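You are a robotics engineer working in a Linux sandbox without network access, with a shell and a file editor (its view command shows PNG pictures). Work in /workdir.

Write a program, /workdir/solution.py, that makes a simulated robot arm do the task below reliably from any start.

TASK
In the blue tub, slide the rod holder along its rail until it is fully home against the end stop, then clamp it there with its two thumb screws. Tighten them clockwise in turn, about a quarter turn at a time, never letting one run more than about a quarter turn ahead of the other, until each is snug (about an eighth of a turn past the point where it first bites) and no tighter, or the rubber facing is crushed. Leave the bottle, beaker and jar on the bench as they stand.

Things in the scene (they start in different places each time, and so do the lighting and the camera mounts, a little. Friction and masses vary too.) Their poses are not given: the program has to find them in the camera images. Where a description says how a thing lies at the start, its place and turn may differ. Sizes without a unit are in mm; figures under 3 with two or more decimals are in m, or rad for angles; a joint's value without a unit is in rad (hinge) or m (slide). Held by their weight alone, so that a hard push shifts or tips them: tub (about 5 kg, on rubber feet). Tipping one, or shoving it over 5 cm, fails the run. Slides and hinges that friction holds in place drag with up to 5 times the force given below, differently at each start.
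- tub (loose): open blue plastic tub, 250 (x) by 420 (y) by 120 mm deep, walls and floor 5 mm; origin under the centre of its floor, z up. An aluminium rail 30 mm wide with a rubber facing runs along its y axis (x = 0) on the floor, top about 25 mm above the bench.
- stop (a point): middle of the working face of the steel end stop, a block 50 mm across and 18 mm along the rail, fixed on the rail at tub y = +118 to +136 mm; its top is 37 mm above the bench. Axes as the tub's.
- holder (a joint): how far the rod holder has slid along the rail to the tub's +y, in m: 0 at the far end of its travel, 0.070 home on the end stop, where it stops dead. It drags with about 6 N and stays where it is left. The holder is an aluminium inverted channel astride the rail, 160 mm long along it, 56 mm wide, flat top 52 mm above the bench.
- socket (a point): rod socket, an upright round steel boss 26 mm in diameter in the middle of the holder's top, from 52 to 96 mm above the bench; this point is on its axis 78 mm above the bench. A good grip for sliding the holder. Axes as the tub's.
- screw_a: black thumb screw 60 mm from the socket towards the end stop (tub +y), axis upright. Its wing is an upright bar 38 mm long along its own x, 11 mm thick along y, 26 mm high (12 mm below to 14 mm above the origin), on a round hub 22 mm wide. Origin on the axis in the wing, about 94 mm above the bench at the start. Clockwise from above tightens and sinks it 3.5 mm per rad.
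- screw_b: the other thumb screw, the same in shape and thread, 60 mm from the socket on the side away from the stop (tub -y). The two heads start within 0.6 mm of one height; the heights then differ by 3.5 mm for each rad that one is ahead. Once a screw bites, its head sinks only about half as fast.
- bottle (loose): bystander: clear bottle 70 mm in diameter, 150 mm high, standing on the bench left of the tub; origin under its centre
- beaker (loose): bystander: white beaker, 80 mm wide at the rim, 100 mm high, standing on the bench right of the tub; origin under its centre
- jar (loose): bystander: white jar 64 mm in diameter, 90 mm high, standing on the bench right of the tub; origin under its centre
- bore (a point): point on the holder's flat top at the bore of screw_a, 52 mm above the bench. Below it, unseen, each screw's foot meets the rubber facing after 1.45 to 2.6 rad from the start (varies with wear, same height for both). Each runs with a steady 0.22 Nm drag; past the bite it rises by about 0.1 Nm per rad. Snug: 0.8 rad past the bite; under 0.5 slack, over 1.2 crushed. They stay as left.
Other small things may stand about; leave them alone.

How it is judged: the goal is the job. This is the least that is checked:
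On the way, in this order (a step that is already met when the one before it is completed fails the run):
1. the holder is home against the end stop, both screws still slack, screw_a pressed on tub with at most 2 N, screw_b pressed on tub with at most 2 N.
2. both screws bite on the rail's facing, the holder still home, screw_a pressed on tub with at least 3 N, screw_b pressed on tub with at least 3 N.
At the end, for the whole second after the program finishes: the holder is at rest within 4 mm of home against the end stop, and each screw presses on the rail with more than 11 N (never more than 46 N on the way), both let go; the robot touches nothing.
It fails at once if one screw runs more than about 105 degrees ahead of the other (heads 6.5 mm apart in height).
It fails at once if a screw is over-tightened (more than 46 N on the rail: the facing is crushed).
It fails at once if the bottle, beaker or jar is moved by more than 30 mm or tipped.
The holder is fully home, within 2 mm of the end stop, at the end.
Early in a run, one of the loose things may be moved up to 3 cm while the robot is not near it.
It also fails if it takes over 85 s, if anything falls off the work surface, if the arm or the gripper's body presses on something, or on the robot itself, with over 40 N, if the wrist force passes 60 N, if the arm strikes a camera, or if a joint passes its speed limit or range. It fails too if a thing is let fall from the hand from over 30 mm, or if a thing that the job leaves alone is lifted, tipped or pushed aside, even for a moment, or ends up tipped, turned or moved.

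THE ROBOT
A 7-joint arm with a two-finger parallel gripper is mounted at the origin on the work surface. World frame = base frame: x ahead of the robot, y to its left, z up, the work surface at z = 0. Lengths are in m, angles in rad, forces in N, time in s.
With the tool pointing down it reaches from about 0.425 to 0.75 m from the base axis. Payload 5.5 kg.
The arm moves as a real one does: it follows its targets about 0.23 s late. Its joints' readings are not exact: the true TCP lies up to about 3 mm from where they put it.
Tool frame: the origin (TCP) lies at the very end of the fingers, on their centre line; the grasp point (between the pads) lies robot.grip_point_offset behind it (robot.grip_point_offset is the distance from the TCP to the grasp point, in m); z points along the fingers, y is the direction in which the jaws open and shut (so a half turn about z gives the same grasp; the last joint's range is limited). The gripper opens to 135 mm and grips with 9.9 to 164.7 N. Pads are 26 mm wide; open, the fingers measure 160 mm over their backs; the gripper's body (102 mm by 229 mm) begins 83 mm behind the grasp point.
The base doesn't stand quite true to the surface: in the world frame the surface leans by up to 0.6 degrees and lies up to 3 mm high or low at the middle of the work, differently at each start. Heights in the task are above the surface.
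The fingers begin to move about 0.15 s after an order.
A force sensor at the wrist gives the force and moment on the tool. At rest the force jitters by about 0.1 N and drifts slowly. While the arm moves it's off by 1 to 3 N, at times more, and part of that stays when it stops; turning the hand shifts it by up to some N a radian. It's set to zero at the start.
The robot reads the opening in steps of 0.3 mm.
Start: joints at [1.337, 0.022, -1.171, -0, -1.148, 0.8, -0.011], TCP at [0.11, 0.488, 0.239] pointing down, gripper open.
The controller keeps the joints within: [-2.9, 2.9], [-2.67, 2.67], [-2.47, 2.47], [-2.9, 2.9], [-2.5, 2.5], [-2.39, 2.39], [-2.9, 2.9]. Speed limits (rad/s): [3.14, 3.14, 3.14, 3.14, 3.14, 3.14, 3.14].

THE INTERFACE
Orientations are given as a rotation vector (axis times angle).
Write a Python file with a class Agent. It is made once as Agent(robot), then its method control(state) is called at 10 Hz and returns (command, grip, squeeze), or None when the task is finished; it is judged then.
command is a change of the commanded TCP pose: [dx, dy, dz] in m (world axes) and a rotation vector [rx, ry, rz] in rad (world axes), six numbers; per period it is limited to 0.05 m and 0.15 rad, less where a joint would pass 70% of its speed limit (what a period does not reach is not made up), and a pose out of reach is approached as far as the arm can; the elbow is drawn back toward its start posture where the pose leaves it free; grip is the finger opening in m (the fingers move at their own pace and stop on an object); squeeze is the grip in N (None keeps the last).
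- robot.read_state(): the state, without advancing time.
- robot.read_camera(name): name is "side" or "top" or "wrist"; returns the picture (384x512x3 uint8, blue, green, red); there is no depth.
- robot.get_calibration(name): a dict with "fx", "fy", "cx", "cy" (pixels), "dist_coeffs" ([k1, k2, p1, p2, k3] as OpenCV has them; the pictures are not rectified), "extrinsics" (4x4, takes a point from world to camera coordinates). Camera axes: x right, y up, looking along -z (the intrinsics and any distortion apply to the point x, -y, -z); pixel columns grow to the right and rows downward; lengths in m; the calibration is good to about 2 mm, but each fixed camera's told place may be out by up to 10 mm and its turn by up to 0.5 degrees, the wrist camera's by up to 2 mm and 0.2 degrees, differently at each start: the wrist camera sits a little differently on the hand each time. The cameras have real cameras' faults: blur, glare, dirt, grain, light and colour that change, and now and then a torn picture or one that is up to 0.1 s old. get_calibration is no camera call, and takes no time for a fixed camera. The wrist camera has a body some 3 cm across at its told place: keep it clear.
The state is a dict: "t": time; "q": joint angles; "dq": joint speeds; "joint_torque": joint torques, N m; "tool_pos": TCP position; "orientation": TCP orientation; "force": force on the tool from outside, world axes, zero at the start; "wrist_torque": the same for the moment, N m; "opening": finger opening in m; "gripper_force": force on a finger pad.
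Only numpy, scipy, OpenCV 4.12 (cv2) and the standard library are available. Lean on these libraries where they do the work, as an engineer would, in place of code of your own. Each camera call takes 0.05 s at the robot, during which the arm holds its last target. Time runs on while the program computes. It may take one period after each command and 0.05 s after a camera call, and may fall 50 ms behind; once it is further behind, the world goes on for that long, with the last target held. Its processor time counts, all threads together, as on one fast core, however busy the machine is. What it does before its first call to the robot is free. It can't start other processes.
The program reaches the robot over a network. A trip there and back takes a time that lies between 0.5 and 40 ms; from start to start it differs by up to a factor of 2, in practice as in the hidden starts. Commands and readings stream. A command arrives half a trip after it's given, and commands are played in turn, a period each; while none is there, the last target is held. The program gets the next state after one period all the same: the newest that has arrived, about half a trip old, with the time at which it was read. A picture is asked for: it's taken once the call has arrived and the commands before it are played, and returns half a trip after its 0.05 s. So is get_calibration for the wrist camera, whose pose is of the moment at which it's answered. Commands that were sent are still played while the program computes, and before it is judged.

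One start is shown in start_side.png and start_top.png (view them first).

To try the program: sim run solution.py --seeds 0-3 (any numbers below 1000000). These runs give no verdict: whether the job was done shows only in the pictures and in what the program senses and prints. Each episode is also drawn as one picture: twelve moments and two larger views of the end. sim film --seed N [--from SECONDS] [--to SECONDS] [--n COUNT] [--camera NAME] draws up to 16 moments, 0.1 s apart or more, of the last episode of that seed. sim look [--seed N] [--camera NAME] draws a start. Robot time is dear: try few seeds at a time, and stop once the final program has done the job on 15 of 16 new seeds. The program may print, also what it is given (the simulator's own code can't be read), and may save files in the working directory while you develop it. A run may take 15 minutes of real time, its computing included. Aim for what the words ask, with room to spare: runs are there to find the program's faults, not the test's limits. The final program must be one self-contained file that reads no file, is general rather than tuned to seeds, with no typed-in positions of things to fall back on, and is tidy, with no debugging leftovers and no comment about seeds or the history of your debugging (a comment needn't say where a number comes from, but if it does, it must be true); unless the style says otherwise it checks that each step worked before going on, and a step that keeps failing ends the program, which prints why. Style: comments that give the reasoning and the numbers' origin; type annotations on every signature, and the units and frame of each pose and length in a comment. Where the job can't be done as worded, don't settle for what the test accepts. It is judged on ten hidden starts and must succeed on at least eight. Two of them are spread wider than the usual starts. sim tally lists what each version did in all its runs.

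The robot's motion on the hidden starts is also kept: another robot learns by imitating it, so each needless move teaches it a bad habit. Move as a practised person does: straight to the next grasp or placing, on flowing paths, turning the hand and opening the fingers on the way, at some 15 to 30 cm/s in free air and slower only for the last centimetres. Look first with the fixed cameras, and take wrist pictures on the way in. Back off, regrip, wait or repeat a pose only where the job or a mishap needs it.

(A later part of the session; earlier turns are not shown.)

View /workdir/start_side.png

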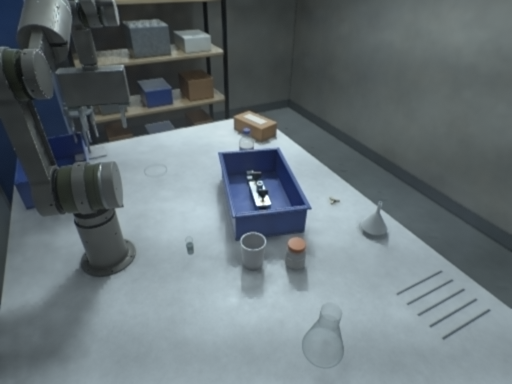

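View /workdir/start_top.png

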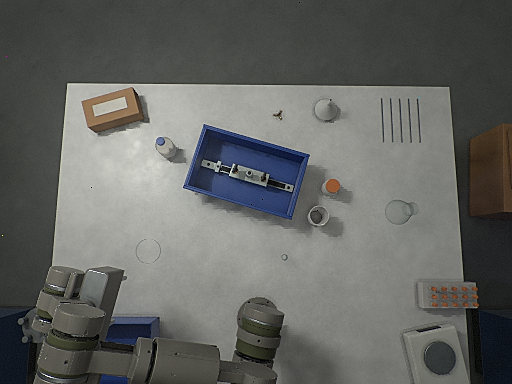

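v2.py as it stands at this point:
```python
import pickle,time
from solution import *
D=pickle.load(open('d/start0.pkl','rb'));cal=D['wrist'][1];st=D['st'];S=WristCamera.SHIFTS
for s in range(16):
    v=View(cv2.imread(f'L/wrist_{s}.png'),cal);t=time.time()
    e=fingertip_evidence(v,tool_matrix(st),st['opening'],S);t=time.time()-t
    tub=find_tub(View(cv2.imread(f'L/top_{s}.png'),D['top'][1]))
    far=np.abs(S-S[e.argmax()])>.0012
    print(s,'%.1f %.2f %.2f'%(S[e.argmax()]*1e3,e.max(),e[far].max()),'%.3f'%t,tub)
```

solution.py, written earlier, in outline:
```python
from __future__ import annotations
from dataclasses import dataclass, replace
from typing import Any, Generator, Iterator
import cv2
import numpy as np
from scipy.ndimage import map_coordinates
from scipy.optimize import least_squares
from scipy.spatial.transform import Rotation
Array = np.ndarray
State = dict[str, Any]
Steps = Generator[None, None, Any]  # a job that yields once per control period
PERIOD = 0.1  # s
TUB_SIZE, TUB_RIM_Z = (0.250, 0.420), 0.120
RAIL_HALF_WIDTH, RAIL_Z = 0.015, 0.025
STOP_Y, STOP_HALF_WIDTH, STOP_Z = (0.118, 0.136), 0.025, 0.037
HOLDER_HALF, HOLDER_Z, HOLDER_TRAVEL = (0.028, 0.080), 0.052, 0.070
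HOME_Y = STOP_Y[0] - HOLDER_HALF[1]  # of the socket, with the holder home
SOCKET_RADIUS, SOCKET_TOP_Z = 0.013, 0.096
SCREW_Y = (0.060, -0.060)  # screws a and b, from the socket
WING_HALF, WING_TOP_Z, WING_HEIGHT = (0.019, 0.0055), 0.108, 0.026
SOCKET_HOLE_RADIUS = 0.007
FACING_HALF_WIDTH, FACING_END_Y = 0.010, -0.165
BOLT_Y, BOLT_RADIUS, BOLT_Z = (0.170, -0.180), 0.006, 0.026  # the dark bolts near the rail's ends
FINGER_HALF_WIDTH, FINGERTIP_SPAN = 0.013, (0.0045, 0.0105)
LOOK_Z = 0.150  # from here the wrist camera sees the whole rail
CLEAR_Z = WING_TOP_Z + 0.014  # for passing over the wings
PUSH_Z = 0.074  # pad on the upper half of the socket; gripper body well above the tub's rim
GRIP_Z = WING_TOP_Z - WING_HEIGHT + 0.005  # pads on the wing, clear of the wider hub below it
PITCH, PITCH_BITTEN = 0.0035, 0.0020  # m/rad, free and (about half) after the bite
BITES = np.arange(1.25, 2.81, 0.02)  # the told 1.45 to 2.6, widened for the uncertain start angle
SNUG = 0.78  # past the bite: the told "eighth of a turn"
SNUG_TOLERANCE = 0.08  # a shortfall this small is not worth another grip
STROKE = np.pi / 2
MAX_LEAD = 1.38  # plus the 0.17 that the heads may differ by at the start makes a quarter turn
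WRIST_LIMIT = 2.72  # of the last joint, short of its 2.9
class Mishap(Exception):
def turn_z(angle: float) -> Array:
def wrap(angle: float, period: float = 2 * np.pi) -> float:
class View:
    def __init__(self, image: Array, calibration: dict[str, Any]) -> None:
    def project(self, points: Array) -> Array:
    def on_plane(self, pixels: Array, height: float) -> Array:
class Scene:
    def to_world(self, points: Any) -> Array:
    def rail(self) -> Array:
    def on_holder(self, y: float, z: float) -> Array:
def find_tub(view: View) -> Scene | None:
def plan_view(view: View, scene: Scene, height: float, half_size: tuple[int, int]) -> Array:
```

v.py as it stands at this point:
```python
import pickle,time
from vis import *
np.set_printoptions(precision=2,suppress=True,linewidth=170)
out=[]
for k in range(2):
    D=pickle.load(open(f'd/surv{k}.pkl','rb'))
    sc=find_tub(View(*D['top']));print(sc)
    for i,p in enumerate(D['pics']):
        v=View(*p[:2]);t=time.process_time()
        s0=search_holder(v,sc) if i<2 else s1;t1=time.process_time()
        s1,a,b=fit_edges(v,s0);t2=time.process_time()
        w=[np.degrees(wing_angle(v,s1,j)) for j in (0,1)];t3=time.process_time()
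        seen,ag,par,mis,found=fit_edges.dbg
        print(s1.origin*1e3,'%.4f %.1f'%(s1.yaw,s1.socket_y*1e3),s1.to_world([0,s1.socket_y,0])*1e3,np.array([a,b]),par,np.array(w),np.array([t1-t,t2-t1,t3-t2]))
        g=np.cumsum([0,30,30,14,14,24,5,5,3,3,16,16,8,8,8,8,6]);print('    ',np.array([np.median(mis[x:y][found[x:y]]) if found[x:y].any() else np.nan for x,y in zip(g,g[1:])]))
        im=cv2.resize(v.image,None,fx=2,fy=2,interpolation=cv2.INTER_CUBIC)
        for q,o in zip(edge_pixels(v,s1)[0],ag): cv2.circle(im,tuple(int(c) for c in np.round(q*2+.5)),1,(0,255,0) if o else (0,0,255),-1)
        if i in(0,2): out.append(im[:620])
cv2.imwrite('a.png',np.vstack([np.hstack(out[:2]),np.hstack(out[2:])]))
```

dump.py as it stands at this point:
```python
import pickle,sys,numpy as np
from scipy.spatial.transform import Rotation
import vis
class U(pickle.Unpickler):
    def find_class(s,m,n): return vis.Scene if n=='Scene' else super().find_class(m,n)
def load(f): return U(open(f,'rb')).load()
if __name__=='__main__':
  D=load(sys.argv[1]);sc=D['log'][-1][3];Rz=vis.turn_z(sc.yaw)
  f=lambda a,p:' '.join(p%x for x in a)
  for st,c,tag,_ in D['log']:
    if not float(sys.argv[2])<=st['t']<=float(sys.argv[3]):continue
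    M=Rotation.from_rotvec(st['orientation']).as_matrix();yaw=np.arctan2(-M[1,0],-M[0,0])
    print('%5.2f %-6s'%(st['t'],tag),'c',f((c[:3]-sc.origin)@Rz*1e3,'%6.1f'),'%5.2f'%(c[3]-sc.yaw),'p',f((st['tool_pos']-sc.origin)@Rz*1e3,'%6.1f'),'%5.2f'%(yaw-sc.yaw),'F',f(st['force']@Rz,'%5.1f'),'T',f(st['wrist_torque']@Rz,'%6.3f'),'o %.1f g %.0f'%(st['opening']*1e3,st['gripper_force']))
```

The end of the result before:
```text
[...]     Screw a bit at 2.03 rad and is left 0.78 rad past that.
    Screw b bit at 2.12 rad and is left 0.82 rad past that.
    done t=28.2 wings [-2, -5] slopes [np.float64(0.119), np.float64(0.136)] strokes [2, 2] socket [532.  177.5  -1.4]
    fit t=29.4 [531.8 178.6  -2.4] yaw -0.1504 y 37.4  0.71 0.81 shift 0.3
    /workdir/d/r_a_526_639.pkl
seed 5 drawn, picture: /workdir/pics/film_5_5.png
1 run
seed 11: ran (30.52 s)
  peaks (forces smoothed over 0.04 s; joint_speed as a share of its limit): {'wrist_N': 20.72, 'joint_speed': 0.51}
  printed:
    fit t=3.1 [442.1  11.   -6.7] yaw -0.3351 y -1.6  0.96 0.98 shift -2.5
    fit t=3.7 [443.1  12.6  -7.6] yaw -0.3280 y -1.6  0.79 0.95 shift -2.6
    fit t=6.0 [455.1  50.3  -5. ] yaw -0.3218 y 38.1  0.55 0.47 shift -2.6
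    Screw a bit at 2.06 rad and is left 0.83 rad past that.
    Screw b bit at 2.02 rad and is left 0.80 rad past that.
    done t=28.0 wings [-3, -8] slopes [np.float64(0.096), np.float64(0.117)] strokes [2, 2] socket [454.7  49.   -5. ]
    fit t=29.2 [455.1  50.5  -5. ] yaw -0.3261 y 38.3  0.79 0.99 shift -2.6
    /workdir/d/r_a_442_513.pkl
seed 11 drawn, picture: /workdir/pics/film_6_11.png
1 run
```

```bash
cd /workdir; python3 dump.py d/r_a_526_639.pkl 2.3 19 | cut -c1-130
cat > plot.py <<'E'
from dump import *
import cv2,solution as S
rows=[];W=[]
for f in sys.argv[1:]:
    D=load(f);im=np.full((260,640,3),255,np.uint8);X=lambda a:int(a*170)+10;Y=lambda t:int(250-(t-.19)*1200)
    for t in np.arange(.2,.4,.05):cv2.line(im,(0,Y(t)),(640,Y(t)),(220,220,220));cv2.putText(im,'%.2f'%t,(0,Y(t)),0,.4,(0,0,0))
    for (sm,turned,b),c in zip(D['screws'],[(0,0,255),(255,0,0)]):
        for s in sm:cv2.circle(im,(X(s[0]),Y(s[1])),2,c,-1)
        cv2.line(im,(X(b),120),(X(b),260),c);cv2.line(im,(X(turned),0),(X(turned),120),c)
    cv2.putText(im,f[2:],(60,15),0,.5,(0,0,0));rows.append(im)
while len(rows)%3:rows.append(rows[0]*0)
cv2.imwrite('a.png',np.vstack([np.hstack(rows[i:i+3]) for i in range(0,len(rows),3)]))
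E
python3 plot.py d/r_a*
```

View /workdir/a.png

View /workdir/pics/film_6_11.png

```text
 2.31 fly_in c   -2.0    0.5  219.8 -0.00 p  -30.4   50.2  237.5  0.14 F   1.2  -2.1   0.1 T -0.053 -0.091  0.016 o 46.0 g 0
 2.41 fly_in c   -0.4   -2.6  212.2 -0.01 p  -19.0   31.4  236.0  0.09 F   0.7  -2.6  -0.4 T -0.074 -0.088  0.026 o 46.0 g 0
 2.51 fly_in c   -0.4   -2.6  204.0 -0.01 p  -10.7   16.5  232.7  0.04 F   1.7  -1.5   0.9 T -0.115 -0.067  0.010 o 46.0 g 0
 2.61 locate c   -0.4   -2.6  195.4 -0.01 p   -4.6    7.1  225.0  0.01 F   1.7  -0.8   0.7 T -0.086 -0.108  0.022 o 46.0 g 0
 2.76 locate c   -0.4   -2.6  186.8 -0.01 p   -1.5    0.4  212.3 -0.01 F   1.4  -0.8  -0.2 T -0.042 -0.054  0.018 o 46.0 g 0
 2.86 stradd c   -0.3   -4.3  177.8 -0.01 p   -0.9   -1.1  204.5 -0.01 F   0.7  -0.4   0.1 T -0.009 -0.049  0.023 o 46.0 g 0
 2.96 stradd c   -0.1   -8.9  167.9 -0.01 p   -0.7   -1.7  195.9 -0.01 F   1.8  -0.5   0.4 T  0.012 -0.050  0.033 o 46.0 g 0
 3.06 stradd c    0.1  -13.5  157.6 -0.01 p   -0.7   -2.7  186.4 -0.01 F   1.2  -0.4   0.3 T  0.039 -0.052  0.033 o 46.0 g 0
 3.16 stradd c    0.1  -15.1  147.6 -0.01 p   -0.9   -5.0  176.1 -0.02 F   1.3  -1.3   0.2 T  0.019 -0.044  0.023 o 46.0 g 0
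 3.26 locate c    0.1  -15.1  138.5 -0.01 p   -0.6   -8.5  167.2 -0.01 F   0.5  -0.5   1.1 T -0.006 -0.044  0.026 o 46.0 g 0
 3.41 locate c    0.1  -15.1  130.9 -0.01 p   -0.1  -12.7  154.8 -0.01 F   0.2  -0.7  -0.1 T -0.010 -0.042  0.028 o 46.0 g 0
 3.51 stradd c    0.1  -15.0  123.1 -0.01 p    0.1  -13.9  147.8 -0.01 F   0.8  -0.3   0.1 T  0.001 -0.044  0.036 o 46.0 g 0
 3.61 descen c   -0.1  -14.7  112.9 -0.00 p    0.2  -14.4  140.3 -0.01 F   0.6  -0.1   0.2 T -0.010 -0.049  0.023 o 46.0 g 0
 3.71 descen c   -0.2  -14.3  101.0 -0.00 p    0.3  -14.5  132.9 -0.01 F   1.5  -0.0  -0.0 T -0.007 -0.038  0.024 o 46.0 g 0
 3.81 descen c   -0.2  -14.2   89.5 -0.00 p    0.5  -14.4  125.0 -0.01 F   1.1  -0.3  -0.2 T  0.004 -0.035  0.027 o 46.0 g 0
 3.91 descen c   -0.2  -14.2   79.9 -0.00 p    0.9  -14.3  116.2 -0.01 F   1.1  -0.1  -0.5 T -0.006 -0.034  0.034 o 46.0 g 0
 4.01 descen c   -0.2  -14.2   73.2 -0.00 p    1.4  -14.1  106.7 -0.00 F   1.9  -0.1   0.4 T -0.014 -0.041  0.028 o 46.0 g 0
 4.11 descen c   -0.2  -14.2   70.9 -0.00 p    1.2  -14.1   95.5 -0.00 F   0.5  -0.1  -0.1 T -0.006 -0.028  0.023 o 46.0 g 0
 4.21 descen c   -0.2  -14.2   70.9 -0.00 p    0.7  -14.3   85.3 -0.00 F   1.6  -0.4  -0.1 T -0.006 -0.039  0.031 o 46.0 g 0
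 4.31 push_t c   -0.2  -12.2   70.9 -0.00 p    0.4  -14.5   78.2 -0.00 F   0.7  -0.4  -0.1 T -0.006 -0.040  0.027 o 46.0 g 0
 4.41 push_t c   -0.2   -8.2   70.9 -0.00 p    0.3  -14.5   74.4 -0.00 F   1.3  -0.1   0.0 T  0.006 -0.039  0.030 o 46.0 g 0
 4.51 push_t c   -0.2   -2.2   70.9 -0.00 p    0.5  -14.4   72.8 -0.00 F   1.0  -0.9  -0.0 T -0.090 -0.062  0.021 o 41.5 g 0
 4.61 push_t c   -0.2    5.8   70.9 -0.00 p    0.1  -12.4   71.5  0.00 F   1.4  -0.5  -0.1 T -0.034 -0.049  0.027 o 30.9 g 0
 4.71 push_t c   -0.2   13.8   71.1 -0.00 p   -0.8   -9.9   69.8 -0.00 F   3.6 -13.5  12.8 T -3.382 -0.660  0.051 o 29.3 g 6
 4.81 push_t c   -0.2   21.8   71.4 -0.00 p   -1.3   -4.7   68.3 -0.00 F  -0.4 -14.1  12.5 T -3.504  0.148  0.002 o 29.3 g 7
 4.91 push_t c   -0.2   29.2   71.6 -0.00 p   -1.0    2.3   67.9 -0.00 F  -1.8 -13.3  12.2 T -3.493  0.563 -0.022 o 29.3 g 7
 5.01 push_t c   -0.2   33.7   71.8 -0.00 p   -1.0    9.8   67.9 -0.00 F  -1.7 -13.9  11.6 T -3.476  0.552 -0.016 o 29.3 g 7
 5.11 push_t c   -0.2   36.4   72.1 -0.00 p   -1.0   17.3   68.0 -0.00 F  -0.9 -12.9  10.6 T -3.397  0.472 -0.013 o 29.3 g 7
 5.21 push_t c   -0.2   38.0   72.2 -0.00 p   -1.0   23.8   68.1 -0.00 F  -0.5 -13.4   9.6 T -3.289  0.371 -0.014 o 29.3 g 7
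 5.31 push_t c   -0.2   39.0   72.4 -0.00 p   -1.0   28.7   68.1 -0.00 F   0.3 -13.1   7.2 T -3.178  0.262  0.003 o 29.3 g 6
 5.41 push_t c   -0.2   40.0   72.5 -0.00 p   -1.0   32.1   68.2 -0.00 F   0.5 -12.4   5.8 T -3.100  0.167  0.005 o 29.3 g 6
 5.51 push_t c   -0.2   41.0   72.6 -0.00 p   -1.0   34.2   68.2 -0.00 F   0.5 -12.7   4.7 T -3.056  0.076  0.009 o 29.3 g 6
 5.61 push_t c   -0.2   42.0   72.6 -0.00 p   -1.0   35.7   68.2 -0.00 F   1.0 -12.7   3.2 T -3.027  0.006  0.021 o 29.3 g 6
 5.71 push_t c   -0.2   43.0   72.7 -0.00 p   -1.0   36.9   68.2 -0.00 F   1.2 -12.7   3.1 T -3.013 -0.055  0.019 o 29.3 g 6
 5.81 push_t c   -0.2   44.0   72.8 -0.00 p   -1.0   38.0   68.3 -0.00 F   1.2 -12.9   2.5 T -3.002 -0.089  0.010 o 29.3 g 6
 5.91 push_t c   -0.2   45.0   72.8 -0.00 p   -1.0   39.0   68.3 -0.00 F   1.2 -12.6   2.0 T -2.987 -0.128  0.021 o 29.3 g 6
 6.01 push_t c   -1.1   39.7   68.3 -0.00 p   -1.1   39.7   68.3 -0.00 F   4.2 -19.6   1.8 T -4.719 -0.779  0.069 o 29.3 g 10
 6.11 lift   c   -1.1   39.7   68.3 -0.00 p   -1.1   39.6   68.2 -0.00 F   2.7 -18.9   4.5 T -4.543 -0.431  0.049 o 29.3 g 9
 6.27 lift   c   -1.1   39.7   68.3 -0.00 p   -0.1   40.4   68.4 -0.00 F   1.4  -0.4  -0.2 T -0.024 -0.074  0.022 o 39.6 g 0
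 6.37 lift   c   -1.1   39.7   73.4 -0.00 p   -0.3   40.4   68.2 -0.00 F   1.2  -0.2   0.0 T  0.001 -0.049  0.025 o 41.5 g 0
 6.47 lift   c   -1.1   39.7   86.8 -0.00 p   -1.0   40.0   67.4 -0.00 F   0.9  -0.5  -0.5 T  0.006 -0.010  0.038 o 41.9 g 0
 6.57 lift   c   -1.1   39.7  103.4 -0.00 p   -1.0   40.0   67.5  0.00 F   0.4  -0.7  -0.8 T -0.037  0.055  0.036 o 41.9 g 0
 6.67 lift   c   -1.1   39.7  116.9 -0.00 p    0.4   40.7   71.6  0.00 F   2.6   0.7  -1.4 T  0.049 -0.126  0.029 o 41.9 g 0
 6.77 grip_w c   -1.0   43.4  122.0 -0.00 p   -0.3   40.3   84.2  0.00 F  -0.2  -1.2  -0.9 T -0.010 -0.014  0.024 o 41.9 g 0
 6.87 grip_w c   -0.8   53.8  122.0 -0.01 p   -0.3   40.4   99.2  0.00 F   1.1   0.7  -0.5 T -0.004 -0.015  0.027 o 41.9 g 0
 6.97 grip_w c   -0.5   68.8  122.0 -0.02 p    0.4   40.9  111.1  0.00 F   1.4  -1.0  -0.1 T -0.062 -0.073  0.018 o 41.9 g 0
 7.07 grip_w c   -0.3   83.9  122.0 -0.03 p    0.9   45.4  120.1 -0.00 F   0.5  -1.8   0.8 T -0.111  0.019  0.028 o 41.9 g 0
 7.17 grip_w c   -0.1   94.3  122.0 -0.03 p   -0.4   54.1  124.5 -0.01 F  -0.4  -1.0   1.1 T -0.091  0.028  0.018 o 41.9 g 0
 7.27 descen c   -0.0   98.0  118.7 -0.03 p   -0.8   66.4  124.5 -0.02 F   1.7  -1.0   0.5 T -0.006 -0.025  0.024 o 41.9 g 0
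 7.37 descen c   -0.0   98.0  109.9 -0.03 p   -0.1   79.4  123.8 -0.02 F   1.6   0.4   0.4 T  0.068 -0.042  0.027 o 41.9 g 0
 7.47 descen c   -0.0   98.0   99.1 -0.03 p   -0.3   89.3  121.9 -0.03 F   1.7   0.1   0.5 T  0.097 -0.030  0.027 o 37.7 g 0
 7.57 descen c   -0.0   98.0   90.3 -0.03 p   -0.9   94.3  117.8 -0.03 F   1.0  -0.2  -0.3 T  0.045 -0.038  0.032 o 32.8 g 0
 7.67 descen c   -0.0   98.0   87.0 -0.03 p   -0.8   96.6  113.6 -0.03 F   0.0  -0.5   1.0 T  0.001  0.007  0.032 o 32.2 g 0
 7.77 descen c   -0.0   98.0   87.0 -0.03 p    0.4   98.1  104.6 -0.03 F   1.7   0.2  -0.2 T  0.030 -0.076  0.030 o 31.9 g 0
 7.87 descen c   -0.0   98.0   87.0 -0.03 p    0.1   98.3   96.3 -0.03 F   1.2  -0.7  -0.7 T -0.001 -0.038  0.029 o 31.9 g 0
 7.97 descen c   -0.0   98.0   87.0 -0.03 p   -0.1   98.3   91.5 -0.03 F   1.5  -0.0  -0.4 T  0.004 -0.043  0.031 o 31.9 g 0
 8.07 descen c   -0.0   98.0   87.0 -0.03 p   -0.1   98.4   89.4 -0.04 F   1.4  -0.4  -0.1 T -0.004 -0.043  0.034 o 31.9 g 0
 8.17 grip_w c   -0.0   98.0   87.0 -0.03 p   -0.1   98.5   88.4 -0.03 F   1.0  -0.3   0.1 T  0.001 -0.048  0.025 o 31.9 g 0
 8.27 grip_w c   -0.0   98.0   87.0 -0.03 p   -0.1   98.5   88.0 -0.03 F   1.1  -0.3  -0.1 T  0.007 -0.034  0.031 o 31.9 g 0
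 8.37 grip_w c   -0.0   98.0   87.0 -0.03 p   -0.0   98.5   87.8 -0.03 F   1.1  -0.3   0.1 T -0.005 -0.050  0.029 o 27.7 g 0
 8.47 turn   c    0.0   97.9   87.0 -0.07 p   -0.1   98.3   87.7 -0.04 F   0.6 -11.7   5.8 T -2.417 -0.190 -0.256 o 10.9 g 42
 8.57 turn   c    0.0   97.7   86.9 -0.14 p   -0.0   98.3   87.7 -0.04 F   3.0 -10.0   5.7 T -2.338 -0.476 -0.190 o 10.9 g 39
 8.67 turn   c    0.1   97.6   86.7 -0.23 p   -0.0   98.4   87.7 -0.05 F   4.6  -9.9   5.7 T -2.403 -0.837  0.147 o 10.9 g 40
 8.77 turn   c    0.1   97.5   86.4 -0.32 p   -0.0   98.4   87.7 -0.08 F   4.9  -9.8   2.9 T -2.429 -0.906  0.253 o 10.9 g 40
 8.87 turn   c    0.1   97.4   86.1 -0.41 p   -0.1   98.3   87.6 -0.14 F   5.6 -10.0   0.6 T -2.339 -1.177  0.267 o 10.9 g 40
 8.97 turn   c    0.1   97.3   85.8 -0.50 p   -0.1   98.3   87.3 -0.22 F   5.8  -9.8   0.9 T -2.380 -1.251  0.267 o 10.9 g 40
 9.07 turn   c    0.1   97.3   85.5 -0.59 p   -0.1   98.3   87.0 -0.30 F   5.6 -10.4   0.9 T -2.396 -1.323  0.269 o 10.9 g 40
 9.17 turn   c    0.1   97.3   85.2 -0.68 p   -0.2   98.2   86.7 -0.39 F   5.9 -10.1   1.4 T -2.439 -1.379  0.273 o 10.9 g 40
 9.27 turn   c    0.1   97.3   84.9 -0.77 p   -0.2   98.2   86.4 -0.48 F   6.3 -10.5   0.2 T -2.477 -1.435  0.282 o 10.9 g 40
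 9.37 turn   c    0.1   97.1   84.6 -0.86 p   -0.2   98.2   86.1 -0.57 F   6.5 -10.0  -0.5 T -2.506 -1.484  0.282 o 10.9 g 40
 9.47 turn   c    0.1   97.1   84.2 -0.95 p   -0.3   98.2   85.8 -0.66 F   6.7 -10.5  -2.1 T -2.526 -1.536  0.292 o 10.9 g 40
 9.57 turn   c    0.1   97.1   83.9 -1.04 p   -0.3   98.2   85.5 -0.75 F   7.0 -10.9  -1.6 T -2.531 -1.578  0.292 o 10.9 g 40
 9.67 turn   c    0.2   97.1   83.5 -1.13 p   -0.3   98.1   85.2 -0.84 F   7.4 -11.2  -1.6 T -2.537 -1.600  0.290 o 10.9 g 40
 9.77 turn   c    0.2   97.1   83.2 -1.22 p   -0.4   98.1   84.9 -0.93 F   7.4 -11.1  -2.0 T -2.386 -1.515  0.301 o 10.9 g 40
 9.87 turn   c    0.2   97.1   82.8 -1.31 p   -0.4   98.1   84.6 -1.02 F   6.8 -10.1  -2.7 T -2.361 -1.544  0.299 o 10.9 g 40
 9.97 turn   c    0.2   97.1   82.5 -1.38 p   -0.4   98.1   84.3 -1.11 F   6.6 -10.3  -3.7 T -2.350 -1.568  0.304 o 10.9 g 40
10.07 turn   c    0.2   97.1   82.4 -1.41 p   -0.5   98.1   83.9 -1.20 F   6.8 -10.6  -0.0 T -2.325 -1.558  0.284 o 10.9 g 40
10.17 turn   c    0.2   97.1   82.4 -1.41 p   -0.5   98.1   83.6 -1.28 F   6.3 -10.4   1.2 T -2.346 -1.468  0.283 o 10.9 g 40
10.27 turn   c    0.2   97.1   82.4 -1.41 p   -0.5   98.1   83.3 -1.35 F   6.3 -10.7   0.6 T -2.334 -1.435  0.275 o 10.9 g 40
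10.37 lift   c    0.2   97.1   82.4 -1.41 p   -0.5   98.1   83.2 -1.38 F   6.1 -10.5   1.2 T -2.332 -1.421  0.277 o 10.9 g 40
10.47 lift   c    0.2   97.1   82.4 -1.41 p   -0.5   98.1   83.1 -1.40 F   6.3 -10.1   1.0 T -2.316 -1.412  0.276 o 10.9 g 40
10.57 lift   c    0.2   97.1   86.2 -1.41 p   -0.4   98.3   83.1 -1.41 F   2.1  -2.3   0.3 T -0.149 -0.204  0.057 o 15.1 g 0
10.67 lift   c    0.2   97.1   96.1 -1.41 p   -0.3   98.4   83.1 -1.41 F   1.2  -1.7  -0.1 T -0.101 -0.092  0.063 o 29.0 g 0
10.77 lift   c    0.2   97.1  108.3 -1.41 p   -0.3   98.4   83.1 -1.41 F   1.1  -1.4   0.1 T -0.057 -0.061  0.069 o 31.6 g 0
10.87 lift   c    0.2   97.1  118.2 -1.41 p    0.7   99.0   84.5 -1.41 F   1.5  -1.1  -1.7 T -0.001 -0.127  0.074 o 31.9 g 0
10.97 grip_w c    0.2   94.3  122.0 -1.38 p    1.2   99.3   92.0 -1.41 F   1.2  -0.8   0.3 T -0.022 -0.073  0.059 o 31.9 g 0
11.07 grip_w c    0.2   86.5  122.0 -1.30 p   -0.1   98.5  101.3 -1.41 F   1.5  -0.5   0.1 T -0.025 -0.063  0.063 o 31.9 g 0
11.17 grip_w c    0.1   75.2  122.0 -1.17 p   -0.4   98.1  110.9 -1.40 F   1.1  -0.3   0.4 T  0.051 -0.051  0.062 o 31.9 g 0
11.27 grip_w c    0.1   62.7  122.0 -1.03 p   -0.1   94.9  116.8 -1.36 F   0.0   0.0  -1.1 T  0.007  0.024  0.056 o 31.9 g 0
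11.37 grip_w c    0.1   50.1  122.0 -0.89 p    1.7   89.0  122.2 -1.28 F   0.8  -0.4   0.6 T  0.045 -0.075  0.057 o 31.9 g 0
11.47 grip_w c    0.1   37.6  122.0 -0.75 p    0.8   78.7  124.5 -1.17 F   0.5  -0.7   0.8 T  0.007 -0.065  0.051 o 31.9 g 0
11.57 grip_w c    0.1   25.0  122.0 -0.61 p   -0.6   66.4  124.9 -1.05 F   1.4  -0.9  -0.2 T -0.013 -0.033  0.054 o 31.9 g 0
11.67 grip_w c    0.0   12.5  122.0 -0.47 p   -0.3   54.5  125.1 -0.92 F   1.5  -0.2   0.9 T -0.014 -0.067  0.064 o 31.9 g 0
11.77 grip_w c    0.0   -0.1  122.0 -0.33 p   -0.3   42.2  125.2 -0.78 F   0.8  -1.4  -0.1 T -0.010 -0.060  0.051 o 31.9 g 0
11.87 grip_w c    0.0  -11.4  122.0 -0.21 p   -0.2   29.7  125.3 -0.64 F   1.5  -1.9   0.7 T -0.015 -0.058  0.050 o 31.9 g 0
11.97 grip_w c    0.0  -19.2  122.0 -0.12 p   -0.2   17.2  125.3 -0.50 F   0.6  -0.7   0.4 T -0.019 -0.051  0.048 o 31.9 g 0
12.07 descen c    0.0  -22.0  118.7 -0.09 p   -0.2    5.1  125.3 -0.37 F   1.0  -0.1  -0.2 T -0.031 -0.061  0.042 o 31.9 g 0
12.17 descen c    0.0  -22.0  109.9 -0.09 p   -0.2   -5.3  125.3 -0.25 F   1.3  -1.0   0.8 T -0.060 -0.054  0.052 o 31.9 g 0
12.27 descen c    0.0  -22.0   99.1 -0.09 p   -0.2  -12.7  124.2 -0.17 F   1.8  -0.1   1.2 T -0.064 -0.047  0.047 o 31.9 g 0
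12.37 descen c    0.0  -22.0   90.3 -0.09 p   -0.3  -16.7  120.1 -0.12 F   1.9  -0.9   1.0 T -0.021 -0.078  0.042 o 31.9 g 0
12.47 descen c    0.0  -22.0   87.0 -0.09 p   -1.4  -19.1  112.4 -0.10 F   1.8   0.1   0.2 T  0.001 -0.077  0.033 o 31.9 g 0
12.57 descen c    0.0  -22.0   87.0 -0.09 p   -2.4  -20.6  103.1 -0.09 F   0.9  -0.7  -0.8 T -0.034 -0.000  0.031 o 31.9 g 0
12.67 descen c    0.0  -22.0   87.0 -0.09 p   -1.2  -20.9   96.3 -0.09 F   1.3  -1.1  -0.7 T -0.005 -0.066  0.026 o 31.9 g 0
12.77 descen c    0.0  -22.0   87.0 -0.09 p   -0.6  -21.1   92.4 -0.09 F   1.1  -0.4   0.1 T -0.003 -0.040  0.026 o 31.9 g 0
12.87 descen c    0.0  -22.0   87.0 -0.09 p   -0.2  -21.3   90.5 -0.09 F   1.2  -0.3  -0.1 T -0.007 -0.048  0.034 o 31.9 g 0
12.97 descen c    0.0  -22.0   87.0 -0.09 p    0.1  -21.3   89.7 -0.09 F   1.1  -0.6  -0.1 T -0.005 -0.049  0.032 o 31.9 g 0
13.07 descen c    0.0  -22.0   87.0 -0.09 p    0.3  -21.3   89.3 -0.09 F   1.1  -0.5   0.0 T -0.005 -0.045  0.031 o 31.9 g 0
13.17 grip_w c    0.0  -22.0   87.0 -0.09 p    0.3  -21.3   89.1 -0.09 F   1.1  -0.3  -0.0 T -0.019 -0.034  0.030 o 31.9 g 0
13.27 grip_w c    0.0  -22.0   87.0 -0.09 p    0.4  -21.3   89.0 -0.09 F   1.0  -0.4  -0.1 T -0.005 -0.035  0.030 o 31.9 g 0
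13.37 grip_w c    0.0  -22.0   87.0 -0.09 p    0.4  -21.3   89.0 -0.09 F   1.3  -0.4  -0.0 T -0.013 -0.042  0.029 o 27.7 g 0
13.47 turn   c    0.0  -22.1   86.9 -0.12 p    0.2  -21.6   88.4 -0.09 F  -2.2 -12.1   0.8 T -2.739  0.712  0.257 o 10.9 g 43
13.57 turn   c    0.0  -22.2   86.8 -0.19 p    0.2  -21.9   88.1 -0.09 F  -2.1  -7.9   7.5 T -1.862  0.739  0.220 o 10.9 g 39
13.67 turn   c    0.0  -22.3   86.6 -0.28 p    0.2  -21.9   88.1 -0.10 F  -2.3  -7.5   6.4 T -1.695  0.772  0.228 o 10.9 g 39
13.77 turn   c    0.0  -22.3   86.4 -0.37 p    0.2  -22.0   88.1 -0.13 F  -2.0  -7.0   3.5 T -1.575  0.757  0.252 o 10.9 g 39
13.87 turn   c    0.0  -22.3   86.1 -0.46 p    0.0  -22.1   87.8 -0.19 F  -0.2  -6.1   4.4 T -1.295  0.194  0.249 o 10.9 g 39
13.97 turn   c    0.0  -22.3   85.9 -0.55 p   -0.1  -22.1   87.7 -0.27 F   2.1  -4.9   2.5 T -1.070 -0.268  0.259 o 10.9 g 39
14.07 turn   c    0.0  -22.3   85.6 -0.64 p   -0.1  -22.2   87.4 -0.35 F   1.1  -5.2   0.5 T -1.082 -0.130  0.262 o 10.9 g 39
14.17 turn   c    0.0  -22.4   85.3 -0.73 p   -0.1  -22.2   87.1 -0.44 F   1.3  -4.7  -0.0 T -0.996 -0.313  0.266 o 10.9 g 39
14.27 turn   c    0.0  -22.4   84.9 -0.82 p   -0.2  -22.2   86.9 -0.53 F   2.8  -4.6  -2.1 T -0.938 -0.485  0.284 o 10.9 g 39
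14.37 turn   c    0.0  -22.4   84.5 -0.91 p   -0.1  -22.2   86.6 -0.62 F   2.1  -5.2  -2.3 T -1.032 -0.207  0.286 o 10.9 g 39
14.47 turn   c    0.0  -22.4   84.2 -1.00 p   -0.2  -22.2   86.3 -0.71 F   2.3  -5.0  -2.0 T -1.029 -0.280  0.292 o 10.9 g 39
14.57 turn   c    0.0  -22.4   83.8 -1.09 p   -0.2  -22.3   85.9 -0.80 F   2.8  -4.9  -1.9 T -0.971 -0.340  0.286 o 10.9 g 39
14.67 turn   c    0.0  -22.4   83.5 -1.18 p   -0.2  -22.3   85.6 -0.89 F   2.1  -4.9  -2.1 T -0.972 -0.337  0.291 o 10.9 g 39
14.77 turn   c    0.0  -22.4   83.1 -1.27 p   -0.2  -22.3   85.3 -0.98 F   2.0  -4.6  -2.2 T -0.994 -0.235  0.294 o 10.9 g 39
14.87 turn   c    0.0  -22.4   82.8 -1.36 p   -0.3  -22.3   85.0 -1.07 F   2.4  -5.2  -1.6 T -0.937 -0.347  0.289 o 10.9 g 39
14.97 turn   c    0.0  -22.4   82.5 -1.45 p   -0.3  -22.3   84.6 -1.16 F   2.5  -4.7   1.3 T -0.955 -0.320  0.286 o 10.9 g 39
15.07 turn   c    0.0  -22.5   82.2 -1.54 p   -0.2  -22.3   84.2 -1.25 F   0.8  -4.8   2.7 T -1.042  0.010  0.289 o 10.9 g 39
15.17 turn   c    0.0  -22.5   82.0 -1.62 p   -0.3  -22.3   83.9 -1.34 F   0.8  -5.3   2.6 T -1.011 -0.033  0.291 o 10.9 g 39
15.27 turn   c    0.0  -22.5   81.9 -1.66 p   -0.3  -22.3   83.6 -1.43 F   0.7  -5.3   1.9 T -0.952 -0.103  0.286 o 10.9 g 39
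15.37 turn   c    0.0  -22.5   82.0 -1.66 p   -0.3  -22.3   83.3 -1.51 F   1.3  -5.1   1.8 T -0.956 -0.021  0.291 o 10.9 g 39
15.47 turn   c    0.0  -22.5   82.0 -1.66 p   -0.3  -22.3   83.1 -1.58 F   0.1  -5.0   1.7 T -0.958  0.068  0.277 o 10.9 g 39
15.57 lift   c    0.0  -22.5   82.0 -1.66 p   -0.3  -22.3   82.9 -1.62 F   0.8  -5.1   1.1 T -0.925  0.013  0.279 o 10.9 g 39
15.67 lift   c    0.0  -22.5   82.0 -1.66 p   -0.3  -22.3   82.9 -1.64 F   0.7  -5.6   2.0 T -0.954  0.096  0.272 o 10.9 g 39
15.77 lift   c    0.0  -22.5   85.8 -1.66 p    0.1  -22.1   82.8 -1.65 F   1.1  -2.0  -0.1 T -0.098 -0.099  0.068 o 15.1 g 0
15.87 lift   c    0.0  -22.5   95.8 -1.66 p    0.6  -21.9   82.7 -1.65 F   0.8  -1.6   0.0 T -0.043 -0.039  0.061 o 29.0 g 0
15.97 lift   c    0.0  -22.5  108.2 -1.66 p    0.6  -21.9   82.7 -1.66 F   0.7  -1.6  -0.0 T -0.043 -0.036  0.067 o 31.6 g 0
16.07 lift   c    0.0  -22.5  118.2 -1.66 p    1.6  -21.5   84.2 -1.66 F   0.8  -1.5  -1.3 T -0.035 -0.067  0.071 o 31.9 g 0
16.17 grip_w c    0.0  -21.4  122.0 -1.63 p    1.4  -21.6   91.8 -1.66 F   0.9  -1.8  -0.6 T -0.037 -0.077  0.073 o 31.9 g 0
16.27 grip_w c    0.0  -18.2  122.0 -1.54 p    0.2  -22.1  101.6 -1.66 F   1.0  -1.8   0.2 T -0.049 -0.028  0.072 o 31.9 g 0
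16.37 grip_w c    0.0  -13.5  122.0 -1.41 p    0.6  -21.9  111.4 -1.65 F   0.7  -1.0   0.9 T -0.039 -0.059  0.061 o 31.9 g 0
16.47 grip_w c    0.0   -8.4  122.0 -1.26 p    1.3  -21.6  117.2 -1.61 F   1.8  -1.8   0.4 T -0.122 -0.097  0.054 o 31.9 g 0
16.57 grip_w c    0.0   -3.3  122.0 -1.12 p    1.7  -19.4  120.5 -1.53 F   1.4  -1.2  -1.2 T -0.065 -0.052  0.047 o 31.9 g 0
16.67 grip_w c    0.0    1.8  122.0 -0.97 p    1.6  -15.6  123.4 -1.42 F   0.9  -1.7  -0.1 T -0.044 -0.058  0.054 o 31.9 g 0
16.77 grip_w c    0.0    7.0  122.0 -0.83 p    1.3  -11.3  125.4 -1.29 F   0.2  -1.2   1.0 T -0.055 -0.052  0.069 o 31.9 g 0
16.87 grip_w c    0.0   12.1  122.0 -0.69 p    0.2   -6.8  125.6 -1.15 F   0.8  -1.6  -0.4 T -0.044 -0.050  0.063 o 31.9 g 0
16.97 grip_w c    0.0   17.2  122.0 -0.54 p   -0.1   -1.9  125.6 -1.01 F   2.1  -0.8   0.8 T -0.034 -0.054  0.063 o 31.9 g 0
17.07 grip_w c    0.0   22.4  122.0 -0.40 p    0.0    3.2  125.7 -0.87 F   2.2  -1.0   0.9 T -0.026 -0.047  0.051 o 31.9 g 0
17.17 grip_w c    0.0   27.5  122.0 -0.25 p    0.0    8.3  125.7 -0.72 F   3.0  -1.2   0.1 T -0.014 -0.041  0.051 o 31.9 g 0
17.27 grip_w c    0.0   32.6  122.0 -0.11 p    0.1   13.4  125.7 -0.58 F   2.3  -0.7   1.5 T -0.026 -0.057  0.047 o 31.9 g 0
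17.37 grip_w c    0.0   37.7  122.0  0.03 p    0.1   18.5  125.7 -0.44 F   0.8  -1.1   1.3 T -0.017 -0.054  0.042 o 31.9 g 0
17.47 grip_w c    0.0   42.9  122.0  0.18 p    0.1   23.6  125.7 -0.29 F   1.0  -0.8  -0.3 T -0.015 -0.047  0.036 o 31.9 g 0
17.57 grip_w c    0.0   48.0  122.0  0.32 p    0.1   28.8  125.8 -0.15 F   0.3  -1.1   0.3 T  0.001 -0.044  0.034 o 31.9 g 0
17.67 grip_w c    0.0   53.1  122.0  0.47 p    0.2   33.9  125.8 -0.00 F   0.5  -0.9  -0.6 T -0.009 -0.031  0.027 o 31.9 g 0
17.77 grip_w c    0.0   58.3  122.0  0.61 p    0.2   39.0  125.8  0.14 F   1.0   0.5  -1.3 T -0.005 -0.031  0.015 o 31.9 g 0
17.87 grip_w c    0.0   63.4  122.0  0.75 p    0.2   44.1  125.8  0.28 F   1.0  -1.5  -1.1 T -0.007 -0.028  0.019 o 31.9 g 0
17.97 grip_w c    0.0   68.5  122.0  0.90 p    0.3   49.2  125.8  0.43 F   0.7  -0.5  -0.8 T -0.005 -0.031  0.010 o 31.9 g 0
18.07 grip_w c    0.0   73.7  122.0  1.04 p    0.3   54.3  125.8  0.57 F   1.5  -0.1   0.4 T -0.004 -0.032  0.008 o 31.9 g 0
18.17 grip_w c    0.0   78.8  122.0  1.19 p    0.3   59.5  125.9  0.72 F   0.6  -0.4   0.8 T -0.000 -0.009  0.002 o 31.9 g 0
18.27 grip_w c    0.0   83.9  122.0  1.33 p    0.4   64.6  125.9  0.86 F  -0.2   0.3  -0.3 T  0.001 -0.016  0.001 o 31.9 g 0
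18.37 grip_w c    0.0   89.0  122.0  1.48 p    0.4   69.7  125.9  1.00 F  -0.4   0.1   0.6 T -0.014 -0.004 -0.009 o 31.9 g 0
18.47 grip_w c    0.0   93.7  122.0  1.60 p    0.4   74.8  125.9  1.15 F   1.6  -0.2  -0.0 T -0.011 -0.004 -0.005 o 31.9 g 0
18.57 grip_w c    0.0   96.9  122.0  1.69 p    0.4   79.9  125.9  1.29 F   1.6   0.4  -0.7 T  0.003 -0.007 -0.003 o 31.9 g 0
18.67 descen c   -0.0   98.0  118.2  1.73 p    0.5   84.9  125.9  1.43 F   0.5  -0.2  -1.1 T  0.001  0.003  0.008 o 31.9 g 0
18.77 descen c   -0.0   98.0  108.2  1.73 p    0.5   89.1  125.9  1.55 F   0.8  -0.2   0.4 T -0.001  0.007 -0.011 o 31.9 g 0
18.87 descen c   -0.0   98.0   95.9  1.73 p    0.4   92.1  124.6  1.63 F  -0.5   0.4   0.2 T  0.010 -0.004  0.003 o 31.9 g 0
18.97 descen c   -0.0   98.0   86.0  1.73 p    0.3   93.7  122.6  1.68 F   0.7   0.8   1.2 T  0.065 -0.099 -0.001 o 31.9 g 0
```

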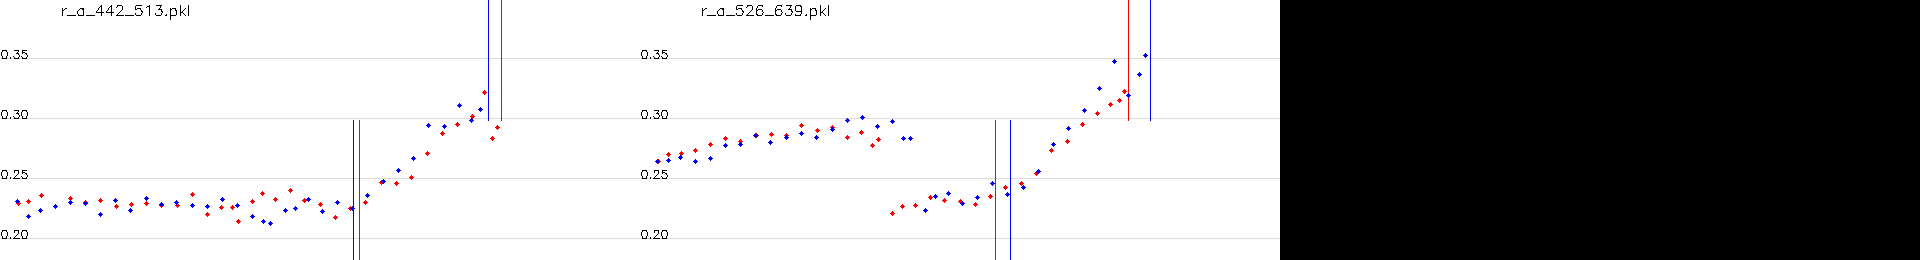

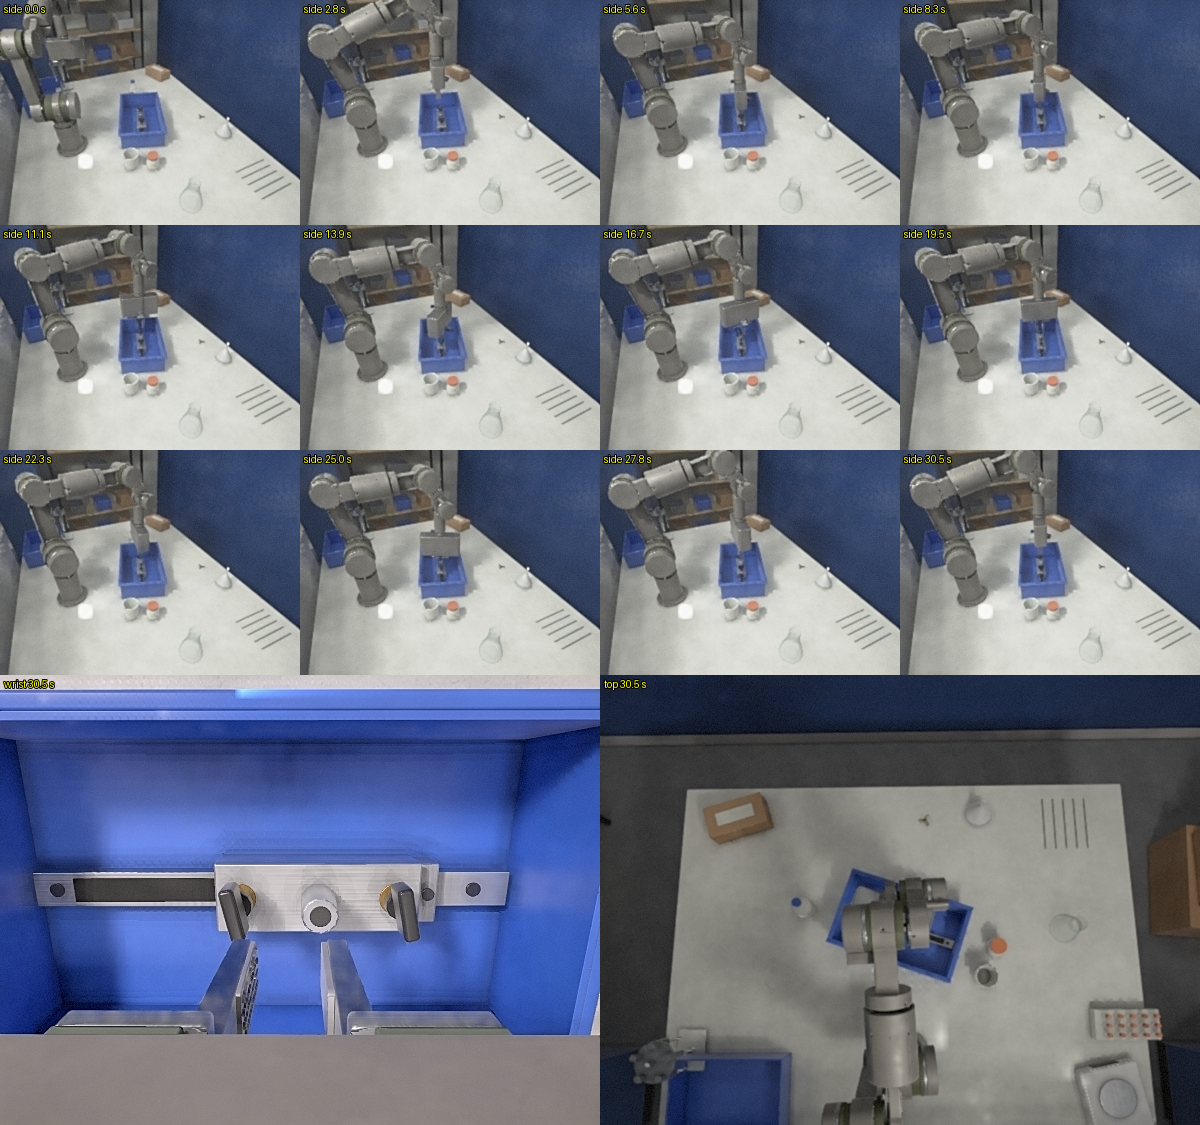

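```bash
cd /workdir; sed -i 's/return vis.Scene if/return __import__("solution").Scene if/' dump.py; cat > bias.py <<'E'
from dump import *
import cv2
rows=[]
for f in sys.argv[1:]:
    D=load(f);im=np.full((300,640,3),255,np.uint8);X=lambda a:int(a*100)+320;Y=lambda t:int(150-t*1500)
    for t in np.arange(-.1,.1,.05):cv2.line(im,(0,Y(t)),(640,Y(t)),(220,220,220));cv2.putText(im,'%.2f'%t,(0,Y(t)),0,.4,(0,0,0))
    for st,c,tag,_ in D['log']:
        if st['gripper_force']<1 and st['opening']>.025 and abs(st['wrist_torque'][2])<.1:
            col=(0,160,0) if st['t']<6 else (0,0,255) if st['dq'][6]>.2 else (255,0,0) if st['dq'][6]<-.2 else (0,0,0)
            cv2.circle(im,(X(st['q'][6]),Y(st['wrist_torque'][2])),2,col,-1)
    cv2.putText(im,f[2:],(60,15),0,.5,(0,0,0));rows.append(im)
while len(rows)%3:rows.append(rows[0]*0)
cv2.imwrite('a.png',np.vstack([np.hstack(rows[i:i+3]) for i in range(0,len(rows),3)]))
E
python3 bias.py d/r_a* d/exp*
cat > v2.py <<'E'
from dump import *
from solution import *
V=[]
for k in range(2):
    D=pickle.load(open(f'd/surv{k}.pkl','rb'));sc=find_tub(View(*D['top']))
    V+=[(View(*p[:2]),sc) for p in D['pics'][:2]]
for f in ['d/exp_152.pkl','d/r_a_442_513.pkl','d/r_a_526_639.pkl']:
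    D=load(f);V+=[(View(*p[:2]),D['log'][-1][3]) for p in (D['pics'][:2] if 'exp' in f else D['pics'][1:3])]
o=[]
for v,sc in V:
    sc=fit_edges(v,search_holder(v,sc))[0];c=[]
    for j in (0,1):
        a=wing_angle(v,sc,j);print('%5.0f'%np.degrees(a),end='')
        s2=Scene(sc.on_holder(SCREW_Y[j],0),sc.yaw);im=cv2.resize(plan_view(v,s2,WING_TOP_Z,(32,24)),None,fx=6,fy=6,interpolation=cv2.INTER_CUBIC)
        im=cv2.convertScaleAbs(im,alpha=200/im.mean()*.7)
        cv2.polylines(im,[np.int32((np.array([(-19,-5.5,0),(19,-5.5,0),(19,5.5,0),(-19,5.5,0)])@turn_z(a).T)[:,:2]*6+[32*6+2.5,24*6+2.5])],True,(0,255,0));c.append(im)
    print();o.append(np.vstack(c))
cv2.imwrite('a0.png',np.vstack([np.hstack(o[:5]),np.hstack(o[5:])]))
E
python3 v2.py
```

View /workdir/a.png

View /workdir/a0.png

```text
   -1   -4
    2   -5
    1  -10
    2   -5
   -3   -7
   -3   -7
   -3   -7
   -3   -8
   -3   -6
   -2   -5
```

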